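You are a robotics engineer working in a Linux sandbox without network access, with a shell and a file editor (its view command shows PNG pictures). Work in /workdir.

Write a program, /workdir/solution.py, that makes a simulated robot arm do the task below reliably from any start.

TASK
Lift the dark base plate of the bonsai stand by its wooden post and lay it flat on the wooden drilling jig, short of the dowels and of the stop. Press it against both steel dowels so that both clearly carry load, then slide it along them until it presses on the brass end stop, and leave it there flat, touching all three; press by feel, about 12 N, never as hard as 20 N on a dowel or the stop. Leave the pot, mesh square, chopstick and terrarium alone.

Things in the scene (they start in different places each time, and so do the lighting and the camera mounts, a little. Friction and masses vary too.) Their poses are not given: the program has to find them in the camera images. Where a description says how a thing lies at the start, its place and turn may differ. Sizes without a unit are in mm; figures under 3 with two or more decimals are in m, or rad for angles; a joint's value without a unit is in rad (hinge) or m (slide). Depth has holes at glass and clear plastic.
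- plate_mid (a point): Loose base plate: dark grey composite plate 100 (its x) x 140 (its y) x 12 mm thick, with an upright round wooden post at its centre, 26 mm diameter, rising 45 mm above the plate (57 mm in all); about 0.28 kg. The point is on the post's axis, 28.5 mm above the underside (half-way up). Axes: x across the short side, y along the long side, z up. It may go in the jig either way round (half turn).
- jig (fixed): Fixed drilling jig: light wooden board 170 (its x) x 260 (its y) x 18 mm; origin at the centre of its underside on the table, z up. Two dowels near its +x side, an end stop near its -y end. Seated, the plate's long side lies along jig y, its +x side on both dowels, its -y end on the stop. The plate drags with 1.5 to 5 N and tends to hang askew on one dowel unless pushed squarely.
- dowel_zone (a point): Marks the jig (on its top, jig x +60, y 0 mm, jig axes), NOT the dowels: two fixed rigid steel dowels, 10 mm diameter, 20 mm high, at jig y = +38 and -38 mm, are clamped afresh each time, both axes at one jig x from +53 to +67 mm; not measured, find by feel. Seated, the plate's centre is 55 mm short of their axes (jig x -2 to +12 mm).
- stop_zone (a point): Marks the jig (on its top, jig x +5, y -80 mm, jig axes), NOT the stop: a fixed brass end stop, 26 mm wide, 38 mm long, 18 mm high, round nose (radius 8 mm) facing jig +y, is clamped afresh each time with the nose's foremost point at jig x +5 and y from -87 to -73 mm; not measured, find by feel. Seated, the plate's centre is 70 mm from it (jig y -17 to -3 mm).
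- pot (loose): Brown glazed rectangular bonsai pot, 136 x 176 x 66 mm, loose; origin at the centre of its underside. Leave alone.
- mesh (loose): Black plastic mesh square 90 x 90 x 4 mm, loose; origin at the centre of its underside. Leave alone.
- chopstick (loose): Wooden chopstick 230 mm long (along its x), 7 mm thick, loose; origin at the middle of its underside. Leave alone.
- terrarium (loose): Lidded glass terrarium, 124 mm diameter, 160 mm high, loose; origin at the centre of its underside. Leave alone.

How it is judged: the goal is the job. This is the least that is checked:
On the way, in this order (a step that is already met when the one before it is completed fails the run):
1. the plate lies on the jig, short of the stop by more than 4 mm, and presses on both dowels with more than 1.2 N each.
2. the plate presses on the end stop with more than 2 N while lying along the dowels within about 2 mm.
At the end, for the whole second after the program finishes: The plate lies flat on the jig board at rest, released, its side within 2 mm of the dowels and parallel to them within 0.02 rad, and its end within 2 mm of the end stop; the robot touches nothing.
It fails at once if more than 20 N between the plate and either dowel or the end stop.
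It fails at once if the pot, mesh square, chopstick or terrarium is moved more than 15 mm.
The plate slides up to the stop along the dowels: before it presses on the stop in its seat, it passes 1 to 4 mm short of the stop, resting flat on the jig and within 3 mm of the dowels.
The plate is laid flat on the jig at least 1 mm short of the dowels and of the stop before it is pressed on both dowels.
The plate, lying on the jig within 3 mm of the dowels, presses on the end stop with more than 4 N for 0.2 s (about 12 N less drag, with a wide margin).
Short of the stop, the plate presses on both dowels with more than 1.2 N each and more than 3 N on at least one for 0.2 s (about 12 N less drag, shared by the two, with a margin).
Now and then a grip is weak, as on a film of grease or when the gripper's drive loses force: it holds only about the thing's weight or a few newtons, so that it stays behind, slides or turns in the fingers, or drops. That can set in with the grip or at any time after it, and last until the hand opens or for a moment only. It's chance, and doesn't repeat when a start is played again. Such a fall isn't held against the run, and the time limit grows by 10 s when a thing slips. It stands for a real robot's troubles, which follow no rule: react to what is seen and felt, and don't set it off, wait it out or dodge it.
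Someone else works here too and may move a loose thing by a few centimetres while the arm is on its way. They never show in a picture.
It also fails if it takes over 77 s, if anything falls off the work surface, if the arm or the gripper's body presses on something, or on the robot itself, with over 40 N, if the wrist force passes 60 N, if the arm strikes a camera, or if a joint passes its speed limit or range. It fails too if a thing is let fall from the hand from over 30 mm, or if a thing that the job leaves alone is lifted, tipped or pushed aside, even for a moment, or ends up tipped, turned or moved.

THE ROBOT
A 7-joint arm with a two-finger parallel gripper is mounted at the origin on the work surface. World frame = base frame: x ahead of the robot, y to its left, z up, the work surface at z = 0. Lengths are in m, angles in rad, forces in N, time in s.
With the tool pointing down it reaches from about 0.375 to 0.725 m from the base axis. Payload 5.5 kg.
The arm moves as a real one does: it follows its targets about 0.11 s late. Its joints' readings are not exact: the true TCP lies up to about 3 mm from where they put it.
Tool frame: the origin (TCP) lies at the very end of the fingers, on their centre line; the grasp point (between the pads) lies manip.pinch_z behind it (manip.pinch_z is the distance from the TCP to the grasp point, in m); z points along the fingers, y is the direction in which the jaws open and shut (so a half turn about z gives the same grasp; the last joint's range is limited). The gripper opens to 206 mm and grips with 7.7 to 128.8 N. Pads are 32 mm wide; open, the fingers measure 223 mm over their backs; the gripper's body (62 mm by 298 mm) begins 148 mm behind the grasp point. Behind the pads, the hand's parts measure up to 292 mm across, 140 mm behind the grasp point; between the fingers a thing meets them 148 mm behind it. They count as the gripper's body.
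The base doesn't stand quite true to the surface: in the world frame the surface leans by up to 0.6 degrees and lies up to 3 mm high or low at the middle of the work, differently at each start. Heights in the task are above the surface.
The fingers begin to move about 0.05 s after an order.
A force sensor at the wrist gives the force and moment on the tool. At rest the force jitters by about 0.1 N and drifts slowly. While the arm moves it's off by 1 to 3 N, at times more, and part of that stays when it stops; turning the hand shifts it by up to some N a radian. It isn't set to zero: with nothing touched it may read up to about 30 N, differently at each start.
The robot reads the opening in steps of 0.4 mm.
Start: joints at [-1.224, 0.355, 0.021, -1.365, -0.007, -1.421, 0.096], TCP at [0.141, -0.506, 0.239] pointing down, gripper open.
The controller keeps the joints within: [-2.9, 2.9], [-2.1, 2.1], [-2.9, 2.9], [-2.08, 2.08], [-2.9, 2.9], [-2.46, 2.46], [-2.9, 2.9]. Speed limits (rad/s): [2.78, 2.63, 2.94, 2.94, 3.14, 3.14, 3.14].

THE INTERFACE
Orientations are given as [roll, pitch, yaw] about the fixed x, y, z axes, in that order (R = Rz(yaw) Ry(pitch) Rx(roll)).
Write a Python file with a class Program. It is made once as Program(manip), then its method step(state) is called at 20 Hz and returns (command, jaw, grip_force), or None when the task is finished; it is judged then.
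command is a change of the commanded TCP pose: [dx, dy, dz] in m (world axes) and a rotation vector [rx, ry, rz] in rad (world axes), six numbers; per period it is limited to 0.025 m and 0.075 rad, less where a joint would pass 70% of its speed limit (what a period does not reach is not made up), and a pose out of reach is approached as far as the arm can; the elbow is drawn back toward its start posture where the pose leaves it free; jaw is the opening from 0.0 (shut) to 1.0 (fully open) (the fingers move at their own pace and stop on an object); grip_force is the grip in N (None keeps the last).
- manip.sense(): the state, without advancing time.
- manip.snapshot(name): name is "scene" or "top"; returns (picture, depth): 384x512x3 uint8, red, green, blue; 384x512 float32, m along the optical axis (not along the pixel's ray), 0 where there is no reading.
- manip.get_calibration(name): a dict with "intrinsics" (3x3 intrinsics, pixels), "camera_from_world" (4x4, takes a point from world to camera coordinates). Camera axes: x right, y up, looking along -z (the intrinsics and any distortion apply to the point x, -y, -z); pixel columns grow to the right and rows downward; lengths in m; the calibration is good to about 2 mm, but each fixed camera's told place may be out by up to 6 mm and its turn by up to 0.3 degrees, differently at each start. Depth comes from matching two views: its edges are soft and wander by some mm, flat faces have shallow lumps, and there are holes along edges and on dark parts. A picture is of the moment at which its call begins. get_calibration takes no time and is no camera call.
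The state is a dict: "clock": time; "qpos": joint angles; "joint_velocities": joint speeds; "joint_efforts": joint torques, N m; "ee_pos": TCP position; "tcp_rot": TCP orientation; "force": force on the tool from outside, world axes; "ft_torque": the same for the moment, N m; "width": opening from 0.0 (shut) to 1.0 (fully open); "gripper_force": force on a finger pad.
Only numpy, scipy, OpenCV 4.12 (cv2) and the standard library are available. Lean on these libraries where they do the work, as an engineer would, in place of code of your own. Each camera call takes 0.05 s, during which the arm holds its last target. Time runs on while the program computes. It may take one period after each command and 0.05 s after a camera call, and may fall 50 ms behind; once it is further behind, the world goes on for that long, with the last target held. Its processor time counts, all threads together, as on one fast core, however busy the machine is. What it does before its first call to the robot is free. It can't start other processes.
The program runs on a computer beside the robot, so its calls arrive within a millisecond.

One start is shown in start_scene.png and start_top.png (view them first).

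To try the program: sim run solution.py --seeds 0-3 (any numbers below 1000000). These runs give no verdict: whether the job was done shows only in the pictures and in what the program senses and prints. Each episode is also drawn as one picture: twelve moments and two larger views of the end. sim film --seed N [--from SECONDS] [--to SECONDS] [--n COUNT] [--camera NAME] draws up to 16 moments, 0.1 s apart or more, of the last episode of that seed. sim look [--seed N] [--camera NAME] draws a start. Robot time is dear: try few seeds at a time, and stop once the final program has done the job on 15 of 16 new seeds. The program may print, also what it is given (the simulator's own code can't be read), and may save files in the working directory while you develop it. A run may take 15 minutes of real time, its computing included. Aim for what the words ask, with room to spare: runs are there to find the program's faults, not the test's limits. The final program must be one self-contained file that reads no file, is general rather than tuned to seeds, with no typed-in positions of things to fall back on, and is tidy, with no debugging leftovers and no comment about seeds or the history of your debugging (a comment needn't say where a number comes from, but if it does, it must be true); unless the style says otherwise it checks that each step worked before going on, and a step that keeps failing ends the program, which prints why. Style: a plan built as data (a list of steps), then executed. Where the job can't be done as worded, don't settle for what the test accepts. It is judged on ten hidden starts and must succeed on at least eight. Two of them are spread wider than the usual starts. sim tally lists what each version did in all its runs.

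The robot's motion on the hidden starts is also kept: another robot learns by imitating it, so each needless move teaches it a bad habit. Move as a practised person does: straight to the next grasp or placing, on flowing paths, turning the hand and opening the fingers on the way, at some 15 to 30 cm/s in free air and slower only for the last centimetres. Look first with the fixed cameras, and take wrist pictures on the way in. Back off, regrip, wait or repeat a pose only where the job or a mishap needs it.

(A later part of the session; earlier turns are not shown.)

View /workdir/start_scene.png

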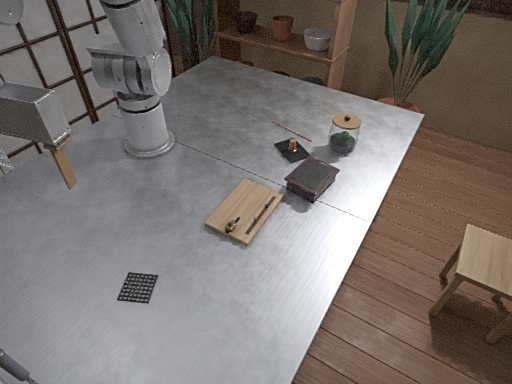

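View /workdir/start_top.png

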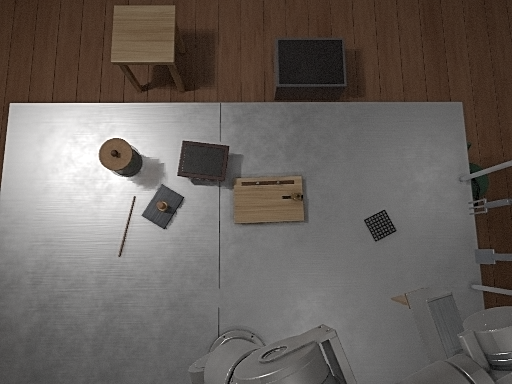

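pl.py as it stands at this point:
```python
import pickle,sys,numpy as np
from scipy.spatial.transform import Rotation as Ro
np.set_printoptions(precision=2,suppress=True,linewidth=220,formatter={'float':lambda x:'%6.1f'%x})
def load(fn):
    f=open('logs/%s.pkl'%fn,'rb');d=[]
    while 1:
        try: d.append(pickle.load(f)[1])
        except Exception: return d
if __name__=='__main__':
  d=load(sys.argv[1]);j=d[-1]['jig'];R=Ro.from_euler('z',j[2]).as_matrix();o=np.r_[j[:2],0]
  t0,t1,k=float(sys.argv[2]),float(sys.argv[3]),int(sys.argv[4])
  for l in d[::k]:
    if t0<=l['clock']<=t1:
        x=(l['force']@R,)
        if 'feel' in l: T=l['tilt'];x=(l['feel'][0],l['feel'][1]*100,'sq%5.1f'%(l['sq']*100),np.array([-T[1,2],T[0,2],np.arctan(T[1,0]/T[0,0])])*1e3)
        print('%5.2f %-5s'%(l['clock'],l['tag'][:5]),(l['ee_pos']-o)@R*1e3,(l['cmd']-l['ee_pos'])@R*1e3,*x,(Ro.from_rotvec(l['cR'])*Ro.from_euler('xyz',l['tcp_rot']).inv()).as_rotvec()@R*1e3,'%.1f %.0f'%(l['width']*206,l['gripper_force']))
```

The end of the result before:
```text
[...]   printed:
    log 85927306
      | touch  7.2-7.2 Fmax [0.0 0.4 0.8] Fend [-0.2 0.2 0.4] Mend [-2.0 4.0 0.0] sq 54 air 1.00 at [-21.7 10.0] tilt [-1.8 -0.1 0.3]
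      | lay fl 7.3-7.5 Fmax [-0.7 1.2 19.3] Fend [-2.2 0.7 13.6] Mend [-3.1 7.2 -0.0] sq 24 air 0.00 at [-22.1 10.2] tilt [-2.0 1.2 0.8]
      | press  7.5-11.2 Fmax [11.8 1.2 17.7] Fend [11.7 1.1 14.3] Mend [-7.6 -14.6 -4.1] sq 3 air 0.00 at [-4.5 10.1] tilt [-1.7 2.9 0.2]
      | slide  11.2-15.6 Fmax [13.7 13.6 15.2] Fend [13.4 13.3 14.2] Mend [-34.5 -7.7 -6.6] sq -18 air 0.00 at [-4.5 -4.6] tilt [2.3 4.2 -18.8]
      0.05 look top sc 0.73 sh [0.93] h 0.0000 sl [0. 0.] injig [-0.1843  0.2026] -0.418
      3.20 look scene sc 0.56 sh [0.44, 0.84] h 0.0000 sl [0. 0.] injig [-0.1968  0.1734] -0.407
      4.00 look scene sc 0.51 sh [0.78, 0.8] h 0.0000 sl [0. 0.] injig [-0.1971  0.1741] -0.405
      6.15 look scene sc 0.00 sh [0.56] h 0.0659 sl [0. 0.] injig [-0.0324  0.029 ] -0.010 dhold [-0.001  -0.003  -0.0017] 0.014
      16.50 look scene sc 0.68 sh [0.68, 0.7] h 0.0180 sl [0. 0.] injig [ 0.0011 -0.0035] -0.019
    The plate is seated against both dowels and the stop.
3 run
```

```bash
cd /workdir && python3 pl.py 85924326 13.5 20 3; python3 pl.py 85924326 20 37 20; python3 pl.py 85887020 14 19 3
```

```text
13.55 press [   3.2   10.1   43.5] [   1.3    1.0   -0.4] [ -11.4    1.3   14.4] [  10.1  -22.7   -3.0] sq  3.0 [  -1.5    2.8   -0.7] [   1.5   -1.9    0.7] 25.6 10
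13.70 press [   3.2   10.1   43.5] [   1.4    0.9   -0.4] [ -11.6    1.3   14.3] [  10.7  -22.9   -2.4] sq  4.1 [  -1.4    3.0   -0.7] [   1.4   -2.1    0.8] 25.6 10
13.85 slide [   3.2   10.1   43.5] [   1.4    0.2   -0.4] [ -11.8    1.4   14.6] [  12.8  -22.1   -3.2] sq  3.0 [  -1.4    3.1   -0.6] [   1.4   -2.2    0.7] 25.6 10
14.00 slide [   3.2   10.1   43.5] [   1.4   -0.9   -0.3] [ -11.7    5.2   15.9] [   4.1  -19.2   -3.6] sq -3.9 [  -0.6    3.3   -0.9] [   0.6   -2.4    1.0] 25.6 10
14.15 slide [   3.2    9.7   43.5] [   1.4   -1.6   -0.1] [ -12.5    6.0   15.7] [  -1.2  -19.3   -1.8] sq -1.7 [   0.4    3.5   -1.9] [  -0.4   -2.6    2.0] 25.6 10
14.30 slide [   3.2    8.5   43.5] [   1.4   -1.4   -0.1] [ -11.5    5.3   12.4] [  -4.1  -13.3   -1.7] sq -3.8 [   0.3    3.5   -2.5] [  -0.3   -2.6    2.6] 25.6 10
14.45 slide [   3.2    7.5   43.5] [   1.4   -1.4   -0.1] [ -11.4    5.1   13.1] [   5.1   -9.6   -1.0] sq -4.5 [   0.3    3.5   -2.6] [  -0.2   -2.6    2.7] 25.6 10
14.60 slide [   3.2    6.5   43.5] [   1.4   -1.4   -0.1] [ -11.4    5.4   13.3] [  -3.8  -11.4   -0.4] sq -5.0 [   0.3    3.5   -2.5] [  -0.3   -2.6    2.6] 25.6 10
14.75 slide [   3.2    5.5   43.5] [   1.4   -1.4   -0.1] [ -11.5    5.3   13.5] [   0.8  -15.6    0.6] sq -5.1 [   0.3    3.5   -2.5] [  -0.2   -2.6    2.7] 25.6 10
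14.90 slide [   3.2    4.5   43.5] [   1.4   -1.3   -0.1] [ -11.4    5.6   13.6] [  -8.9  -10.2    0.1] sq -6.8 [   0.2    3.4   -2.5] [  -0.2   -2.6    2.7] 25.6 10
15.05 slide [   3.2    3.6   43.5] [   1.4   -1.2   -0.1] [ -11.4    5.6   13.5] [ -11.3  -11.3    0.1] sq -7.9 [   0.3    3.4   -2.5] [  -0.2   -2.6    2.7] 25.6 10
15.20 slide [   3.2    2.7   43.5] [   1.4   -1.1   -0.1] [ -11.4    5.6   13.4] [ -10.0  -13.1   -0.1] sq -9.0 [   0.2    3.4   -2.6] [  -0.2   -2.6    2.6] 25.6 10
15.35 slide [   3.2    2.0   43.5] [   1.4   -1.1   -0.1] [ -11.4    5.6   13.1] [  -9.7  -12.7    0.0] sq -9.7 [   0.2    3.4   -2.6] [  -0.2   -2.6    2.5] 25.6 10
15.50 slide [   3.2    1.2   43.5] [   1.4   -1.1   -0.1] [ -11.5    5.4   13.2] [  -5.7  -15.1    0.8] sq -9.8 [   0.2    3.4   -2.8] [  -0.2   -2.6    2.4] 25.6 10
15.65 slide [   3.2    0.5   43.5] [   1.4   -1.1   -0.1] [ -11.4    5.4   13.5] [  -4.6  -14.1    0.9] sq-10.6 [   0.2    3.4   -3.0] [  -0.2   -2.6    2.3] 25.6 10
15.80 slide [   3.2   -0.3   43.5] [   1.4   -1.1   -0.1] [ -11.3    5.5   13.4] [  -9.0  -11.6    1.7] sq-10.6 [   0.2    3.4   -3.3] [  -0.2   -2.6    2.3] 25.6 10
15.95 slide [   3.2   -1.0   43.5] [   1.4   -1.1   -0.1] [ -11.3    5.6   13.2] [ -12.1  -11.8    2.9] sq-10.3 [   0.2    3.4   -3.6] [  -0.2   -2.6    2.2] 25.6 10
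16.10 slide [   3.2   -1.8   43.5] [   1.4   -1.1   -0.1] [ -11.4    5.7   13.1] [ -14.4  -12.6    4.2] sq -9.8 [   0.2    3.4   -3.9] [  -0.2   -2.6    2.2] 25.6 10
16.25 slide [   3.2   -2.5   43.5] [   1.4   -1.1   -0.1] [ -11.4    5.7   13.4] [ -15.1  -13.8    4.8] sq-10.1 [   0.2    3.4   -4.2] [  -0.2   -2.6    2.2] 25.6 10
16.40 slide [   3.2   -3.3   43.5] [   1.4   -1.1   -0.1] [ -11.4    5.4   13.4] [  -5.7  -14.5    5.4] sq-10.4 [   0.2    3.4   -4.5] [  -0.2   -2.6    2.3] 25.6 10
16.55 slide [   3.2   -4.0   43.5] [   1.4   -1.1   -0.1] [ -11.4    5.1   13.2] [   5.1  -15.1    4.4] sq-12.2 [   0.2    3.4   -4.7] [  -0.2   -2.5    2.0] 25.6 10
16.70 slide [   3.3   -4.8   43.5] [   1.4   -1.1   -0.1] [ -11.3    5.3   12.9] [  -3.1  -12.4    5.8] sq-11.7 [   0.2    3.4   -5.2] [  -0.2   -2.5    2.0] 25.6 10
16.85 slide [   3.2   -5.5   43.5] [   1.4   -1.1   -0.1] [ -11.3    5.2   13.2] [   0.5  -11.3    5.3] sq-13.0 [   0.2    3.4   -5.8] [  -0.2   -2.5    1.8] 25.6 10
17.00 slide [   3.2   -6.3   43.5] [   1.4   -1.1   -0.1] [ -11.5    5.1   13.1] [   3.2  -16.0    6.4] sq-12.8 [   0.2    3.4   -6.6] [  -0.2   -2.5    1.8] 25.6 10
17.15 slide [   3.3   -7.0   43.5] [   1.4   -1.1   -0.1] [ -11.3    5.2   12.9] [   0.5  -10.5    5.8] sq-14.2 [   0.2    3.4   -7.2] [  -0.2   -2.5    1.6] 25.6 10
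17.30 slide [   3.3   -7.8   43.5] [   1.4   -1.1   -0.1] [ -11.2    5.1   13.1] [   4.3  -10.0    5.5] sq-15.3 [   0.2    3.4   -8.1] [  -0.2   -2.5    1.5] 25.6 10
17.45 slide [   3.2   -8.5   43.5] [   1.4   -1.1   -0.1] [ -11.2    5.2   13.5] [   1.6   -7.5    6.3] sq-15.3 [   0.2    3.4   -9.0] [  -0.2   -2.5    1.4] 25.6 10
17.60 slide [   3.3   -9.3   43.5] [   1.4   -1.1   -0.1] [ -11.3    5.3   13.4] [  -3.3  -14.4    7.6] sq-14.9 [   0.2    3.4  -10.0] [  -0.2   -2.5    1.2] 25.6 10
17.75 slide [   3.3  -10.0   43.5] [   1.4   -1.1   -0.1] [ -11.2    5.3   13.2] [  -4.7   -9.2    6.5] sq-16.8 [   0.2    3.4  -11.0] [  -0.2   -2.5    0.9] 25.6 10
17.90 slide [   3.3  -10.8   43.5] [   1.4   -1.1   -0.1] [ -11.4    5.4   13.2] [  -7.1  -14.8    8.1] sq-16.2 [   0.2    3.4  -11.9] [  -0.2   -2.5    0.5] 25.6 10
18.05 slide [   3.3  -11.5   43.5] [   1.4   -1.1   -0.1] [ -11.1    5.3   13.4] [  -3.4   -8.2    7.6] sq-17.3 [   0.2    3.4  -12.9] [  -0.2   -2.5   -0.1] 25.6 10
18.20 slide [   3.2  -12.3   43.5] [   1.4   -1.0   -0.1] [ -11.2    5.5   13.1] [  -9.6   -8.5    9.4] sq-16.4 [   0.2    3.4  -13.9] [  -0.2   -2.5   -0.7] 25.6 10
18.35 slide [   3.3  -13.1   43.5] [   1.4   -1.0   -0.1] [ -11.2    5.3   12.9] [  -5.5   -8.9    6.8] sq-19.9 [   0.2    3.4  -14.9] [  -0.2   -2.5   -1.5] 25.6 10
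18.50 slide [   3.3  -13.8   43.5] [   1.4   -1.0   -0.1] [ -11.1    5.4   12.8] [  -8.8   -7.6    8.0] sq-19.4 [   0.2    3.4  -16.4] [  -0.2   -2.5   -2.2] 25.6 10
18.65 slide [   3.2  -14.5   43.5] [   1.4   -1.0   -0.1] [ -11.0    7.8   13.5] [ -12.0   -4.2    4.5] sq-23.5 [   0.3    3.4  -18.6] [  -0.3   -2.6   -2.5] 25.6 10
18.80 slide [   3.2  -14.6   43.5] [   1.4   -1.4   -0.0] [ -11.5   10.2   15.1] [ -16.3   -3.9    2.0] sq-26.7 [   0.8    3.8  -20.7] [  -0.8   -2.9   -4.0] 25.6 10
18.95 slide [   3.2  -14.6   43.5] [   1.4   -1.6    0.1] [ -11.7   11.4   15.1] [ -19.7   -6.6    0.3] sq-28.9 [   0.9    4.1  -23.8] [  -1.0   -3.2   -5.5] 25.6 10
19.10 slide [   3.2  -14.7   43.5] [   1.4   -1.8    0.1] [ -12.7    9.7   14.6] [  -4.7  -16.5    0.9] sq-29.7 [   1.0    4.3  -27.7] [  -1.0   -3.5   -6.4] 25.6 10
19.25 slide [   3.2  -14.7   43.5] [   1.4   -2.2    0.2] [ -13.4    8.5   14.3] [   1.3   -9.9    0.2] sq-31.5 [   1.1    4.6  -31.8] [  -1.1   -3.8   -7.4] 25.6 10
19.40 slide [   3.2  -14.8   43.5] [   1.4   -2.2    0.2] [ -12.8   12.7   15.0] [ -11.4   -4.9   -4.7] sq-35.7 [   1.2    4.9  -36.7] [  -1.3   -4.0   -8.4] 25.6 10
19.55 slide [   3.2  -14.9   43.5] [   1.4   -2.4    0.3] [ -13.8   11.2   14.6] [  -9.7  -10.7   -2.0] sq-34.5 [   1.3    5.1  -41.9] [  -1.3   -4.3   -9.2] 25.6 10
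19.70 slide [   3.2  -14.9   43.5] [   1.4   -2.7    0.3] [ -14.7    9.6   14.6] [ -10.9  -11.8   -1.9] sq-35.8 [   1.3    5.4  -47.3] [  -1.4   -4.5   -9.8] 25.6 10
19.85 slide [   3.2  -15.0   43.5] [   1.3   -2.9    0.3] [ -14.9   11.4   15.7] [  -8.6  -14.4   -4.8] sq-39.3 [   1.4    5.6  -52.7] [  -1.5   -4.7  -10.4] 25.6 10
20.00 slide [   3.2  -15.1   43.5] [   1.2   -3.0    0.4] [ -15.3   11.9   15.9] [ -14.7  -16.1   -3.9] sq-39.0 [   1.5    5.7  -58.0] [  -1.5   -4.8  -11.1] 25.6 10
20.50 slide [   3.1  -15.3   43.4] [   0.7   -3.7    0.4] [ -15.7   10.5   16.3] [  -4.1  -21.0   -3.5] sq-39.5 [   1.4    5.7  -75.9] [  -1.5   -4.9  -13.2] 25.6 10
21.50 slide [   2.9  -15.8   43.5] [   0.4   -4.3    0.5] [ -15.8   13.3   15.7] [ -14.3  -22.1   -6.2] sq-43.1 [   1.8    5.5 -114.6] [  -1.9   -4.7  -14.4] 25.6 10
22.50 slide [   2.7  -16.3   43.5] [   0.4   -4.4    0.6] [ -12.8   12.9   13.3] [ -11.3  -11.7   -2.4] sq-35.2 [   2.2    5.6 -154.4] [  -2.1   -4.7  -14.4] 25.6 10
23.50 slide [   2.4  -16.8   43.5] [   0.3   -4.5    0.7] [ -13.1   13.2   15.3] [   0.7  -16.4   -3.1] sq-37.0 [   2.6    5.5 -194.5] [  -2.5   -4.7  -14.2] 25.6 10
24.50 slide [   2.1  -17.3   43.5] [   0.4   -4.3    0.8] [ -12.5   12.4    8.8] [   4.4  -18.8   -1.7] sq-35.3 [   2.5    5.6 -234.5] [  -2.4   -4.7  -14.2] 25.6 10
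25.50 slide [   1.8  -17.7   43.6] [   0.5   -4.2    0.7] [ -14.1   11.0    7.6] [  11.1  -34.1   -1.2] sq-38.2 [   2.1    5.8 -274.4] [  -2.0   -4.9  -14.3] 25.6 10
26.50 slide [   1.5  -18.2   43.6] [  -0.1   -4.1    0.7] [ -14.6   13.0    8.6] [   4.2  -31.0   -1.3] sq-39.7 [   2.8    5.6 -314.7] [  -2.6   -4.8  -14.0] 25.6 10
27.50 slide [   1.1  -18.5   43.6] [  -0.9   -3.9    0.7] [ -13.4   12.3    8.5] [   5.6  -37.8    0.4] sq-36.4 [   2.7    5.8 -354.7] [  -2.6   -5.0  -14.0] 25.6 10
28.50 slide [   0.6  -18.9   43.5] [  -1.0   -4.0    0.9] [ -14.6   13.6   16.7] [  18.9  -38.4   -2.1] sq-41.6 [   3.0    6.1 -394.6] [  -2.8   -5.3  -14.1] 25.6 10
29.50 slide [   0.2  -19.3   43.4] [  -1.2   -4.0    1.9] [ -15.8   14.6   21.3] [  28.8  -44.9   -3.2] sq-45.6 [   3.4    6.3 -434.7] [  -3.2   -5.5  -14.0] 26.0 10
30.50 slide [  -0.5  -19.8   43.2] [  -1.1   -3.9    3.1] [ -12.9   12.6   22.3] [  38.8  -36.9    0.9] sq-36.7 [   3.5    6.9 -474.5] [  -3.2   -6.1  -14.2] 25.6 10
31.50 slide [  -1.1  -20.1   43.3] [  -1.2   -4.0    3.5] [ -11.3   12.3   11.4] [  21.9  -55.3    1.7] sq-32.9 [   3.8    7.1 -514.3] [  -3.5   -6.4  -14.3] 25.6 10
32.50 slide [  -1.6  -20.4   43.3] [  -1.0   -4.1    3.6] [ -12.1   12.4   10.2] [  33.2  -54.6    2.4] sq-34.1 [   4.0    7.4 -553.0] [  -3.7   -6.7  -14.3] 25.6 10
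33.50 slide [  -2.2  -20.6   43.3] [  -1.0   -4.4    3.6] [ -15.4   13.2   12.9] [  41.7  -57.9    2.3] sq-41.2 [   4.5    7.7 -592.7] [  -4.2   -7.0  -14.5] 26.0 10
34.50 slide [  -2.8  -20.8   43.3] [  -0.8   -4.7    3.7] [ -14.9   12.0   11.3] [  36.0  -64.4    4.8] sq-37.9 [   5.0    8.1 -632.4] [  -4.6   -7.4  -14.6] 25.6 10
35.50 slide [  -3.5  -20.9   43.3] [  -0.7   -4.7    3.8] [ -13.6   14.1   10.0] [  35.5  -77.1    3.7] sq-36.6 [   5.0    8.7 -672.1] [  -4.6   -8.0  -14.9] 25.6 10
36.50 slide [  -4.1  -21.0   43.3] [  -0.4   -4.8    3.8] [ -14.1   13.3   13.5] [  37.0  -79.1    6.1] sq-35.3 [   5.4    9.2 -711.7] [  -5.0   -8.5  -14.8] 26.0 10
14.02 press [   3.3    9.6   44.3] [  -0.0    1.2   -0.2] [ -11.0    1.7   14.4] [ -12.2   -7.2   -9.7] sq -5.7 [  -0.1   -1.1    1.5] [   0.1    1.1   -1.6] 25.6 10
14.17 press [   3.3    9.6   44.3] [   0.1    1.2   -0.2] [ -11.3    2.1   14.6] [ -13.3  -11.9   -9.4] sq -6.8 [  -0.2   -0.9    1.5] [   0.1    0.9   -2.0] 25.6 10
14.32 press [   3.3    9.6   44.3] [   0.1    1.2   -0.2] [ -11.8    1.5   14.2] [ -14.5  -17.6   -8.2] sq -2.7 [  -0.0   -0.8    1.1] [   0.0    0.8   -1.7] 25.6 10
14.47 slide [   3.4    9.6   44.3] [   0.1    0.5   -0.2] [ -11.7    1.6   14.3] [ -13.8  -10.0   -8.6] sq -3.7 [   0.0   -0.6    1.0] [  -0.0    0.7   -1.6] 25.6 10
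14.62 slide [   3.4    9.6   44.3] [   0.1   -0.6   -0.1] [ -12.7    2.2   14.8] [ -13.6  -16.2   -8.2] sq -4.7 [   0.2   -0.3    0.7] [  -0.2    0.3   -1.3] 25.6 10
14.77 slide [   3.4    9.6   44.3] [   0.1   -1.8   -0.0] [ -14.1    3.1   15.3] [ -23.1  -26.0   -9.2] sq -7.4 [   0.4    0.3    1.2] [  -0.4   -0.3   -1.7] 25.6 10
14.92 slide [   3.4    9.6   44.3] [   0.0   -2.9    0.1] [ -14.7    3.3   14.9] [ -18.3  -24.0  -12.2] sq -9.9 [   0.6    0.9    2.8] [  -0.6   -0.8   -3.5] 25.6 10
15.07 slide [   3.4    9.6   44.3] [  -0.1   -4.0    0.1] [ -15.4    4.3   16.1] [ -23.9  -20.1  -11.9] sq -8.8 [   0.8    1.3    4.4] [  -0.9   -1.3   -5.3] 25.6 10
15.22 slide [   3.4    9.6   44.3] [  -0.3   -5.0    0.1] [ -15.5    7.4   17.8] [ -31.9  -22.3  -14.8] sq-11.6 [   1.5    1.5    5.2] [  -1.6   -1.5   -6.5] 25.6 10
15.37 slide [   3.4    8.9   44.3] [  -0.4   -5.1    0.1] [ -15.0    7.1   17.7] [ -22.0  -12.5  -12.8] sq-11.2 [   1.7    1.3    5.1] [  -1.8   -1.3   -6.7] 25.6 10
15.52 slide [   3.4    8.2   44.3] [  -0.5   -5.2    0.1] [ -14.7    7.0   17.3] [ -22.9  -12.5  -11.9] sq-11.6 [   1.8    1.1    4.9] [  -1.9   -1.1   -7.1] 25.6 10
15.67 slide [   3.4    7.4   44.3] [  -0.6   -5.4    0.1] [ -14.6    7.0   17.5] [ -23.0  -11.0  -11.8] sq-12.6 [   2.0    1.0    4.6] [  -2.0   -1.0   -7.5] 25.6 10
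15.82 slide [   3.4    6.6   44.3] [  -0.7   -5.5    0.3] [ -14.1    6.8   16.7] [ -20.9   -9.1  -10.2] sq-12.6 [   2.0    0.9    4.0] [  -2.1   -0.9   -7.7] 25.6 10
15.97 slide [   3.4    5.3   44.3] [  -0.7   -5.2    0.2] [ -13.3    5.3   12.8] [  -8.2  -12.9   -7.7] sq-12.4 [   1.6    0.6    3.0] [  -1.6   -0.6   -7.4] 25.6 10
16.12 slide [   3.4    4.3   44.3] [  -0.7   -5.2    0.2] [ -12.9    5.4   12.5] [ -17.1  -11.8   -6.2] sq-12.5 [   1.6    0.6    2.3] [  -1.6   -0.6   -7.3] 25.6 10
16.27 slide [   3.4    3.3   44.3] [  -0.7   -5.0    0.2] [ -13.0    5.4   12.7] [ -14.1  -11.4   -4.5] sq-12.1 [   1.6    0.6    1.7] [  -1.7   -0.6   -7.3] 25.6 10
16.42 slide [   3.4    2.4   44.3] [  -0.7   -4.9    0.2] [ -12.8    5.7   12.8] [ -21.2   -4.8   -3.0] sq-11.6 [   1.6    0.7    1.1] [  -1.7   -0.6   -7.2] 25.6 10
16.57 slide [   3.4    1.7   44.3] [  -0.7   -5.0    0.2] [ -12.9    5.8   12.8] [ -26.0   -8.4   -1.2] sq-10.7 [   1.7    0.7    0.7] [  -1.7   -0.6   -7.2] 25.6 10
16.72 slide [   3.4    1.0   44.3] [  -0.7   -5.0    0.2] [ -13.1    5.7   13.2] [ -23.4  -13.1   -0.3] sq-10.7 [   1.7    0.7    0.3] [  -1.7   -0.6   -7.3] 25.6 10
16.87 slide [   3.4    0.2   44.3] [  -0.7   -5.0    0.2] [ -13.0    5.7   13.4] [ -23.6  -12.1   -0.7] sq-12.2 [   1.7    0.7   -0.2] [  -1.8   -0.6   -7.3] 25.6 10
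17.02 slide [   3.4   -0.5   44.3] [  -0.7   -5.0    0.2] [ -13.0    5.7   13.3] [ -21.0  -10.0   -0.4] sq-12.8 [   1.7    0.6   -0.8] [  -1.8   -0.6   -7.5] 25.6 10
17.17 slide [   3.4   -1.3   44.3] [  -0.7   -5.0    0.2] [ -13.3    5.5   13.4] [ -19.0  -20.3   -2.5] sq-15.9 [   1.7    0.6   -1.5] [  -1.8   -0.6   -7.8] 25.6 10
17.32 slide [   3.4   -2.0   44.3] [  -0.7   -5.0    0.2] [ -13.2    5.6   13.4] [ -17.2  -13.3   -2.2] sq-16.6 [   1.8    0.7   -2.6] [  -1.8   -0.6   -8.0] 25.6 10
17.47 slide [   3.4   -2.7   44.3] [  -0.7   -5.1    0.2] [ -13.0    5.6   13.5] [ -12.0   -3.5   -1.9] sq-17.1 [   1.8    0.7   -3.8] [  -1.9   -0.7   -8.3] 25.6 10
17.62 slide [   3.5   -3.4   44.3] [  -0.7   -5.1    0.2] [ -13.4    5.7   13.5] [ -14.5   -9.7   -1.1] sq-17.4 [   1.8    0.8   -4.9] [  -1.9   -0.7   -8.7] 25.6 10
17.77 slide [   3.4   -3.8   44.2] [  -0.7   -5.4    0.3] [ -13.6    8.2   15.6] [ -24.0   -7.3   -5.5] sq-22.4 [   2.2    0.8   -6.2] [  -2.3   -0.8   -9.7] 25.6 10
17.92 slide [   3.5   -3.9   44.2] [  -0.7   -5.7    0.4] [ -13.6   10.1   15.3] [ -21.6   -6.4   -8.5] sq-25.5 [   3.0    1.0   -7.2] [  -3.1   -0.9  -11.9] 25.6 10
18.07 slide [   3.5   -3.9   44.2] [  -0.8   -6.0    0.4] [ -13.5   11.7   14.6] [ -34.1  -13.4   -9.0] sq-26.0 [   3.4    1.1   -9.4] [  -3.5   -1.0  -13.3] 25.6 10
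18.22 slide [   3.5   -4.0   44.2] [  -0.8   -6.1    0.5] [ -13.0   12.3   14.3] [ -29.7   -1.6  -10.4] sq-27.2 [   3.8    1.0  -13.1] [  -3.9   -1.0  -13.4] 25.6 10
18.37 slide [   3.5   -4.0   44.2] [  -0.8   -6.1    0.5] [ -13.0   13.4   14.7] [ -37.0   -6.4  -10.0] sq-26.9 [   4.0    1.0  -17.0] [  -4.1   -0.9  -13.5] 25.6 10
18.52 slide [   3.5   -4.1   44.2] [  -0.8   -6.0    0.5] [ -12.9   13.9   14.1] [ -33.8   -8.5   -9.9] sq-26.8 [   4.2    0.9  -21.3] [  -4.3   -0.8  -13.3] 25.6 10
18.67 relea [   3.5   -4.2   44.3] [   0.0    0.0    0.0] [  -8.8   35.2   23.7] [   0.0    0.0    0.0] 25.6 10
18.82 relea [   3.9   -4.4   44.4] [  -0.5    0.2   -0.2] [   3.5   21.3   12.6] [   0.2    0.8    1.2] 41.7 0
18.97 relea [   4.2   -4.5   44.6] [  -0.8    0.3    5.9] [   3.4   21.0   12.5] [   0.3    1.3    0.6] 55.5 0
```

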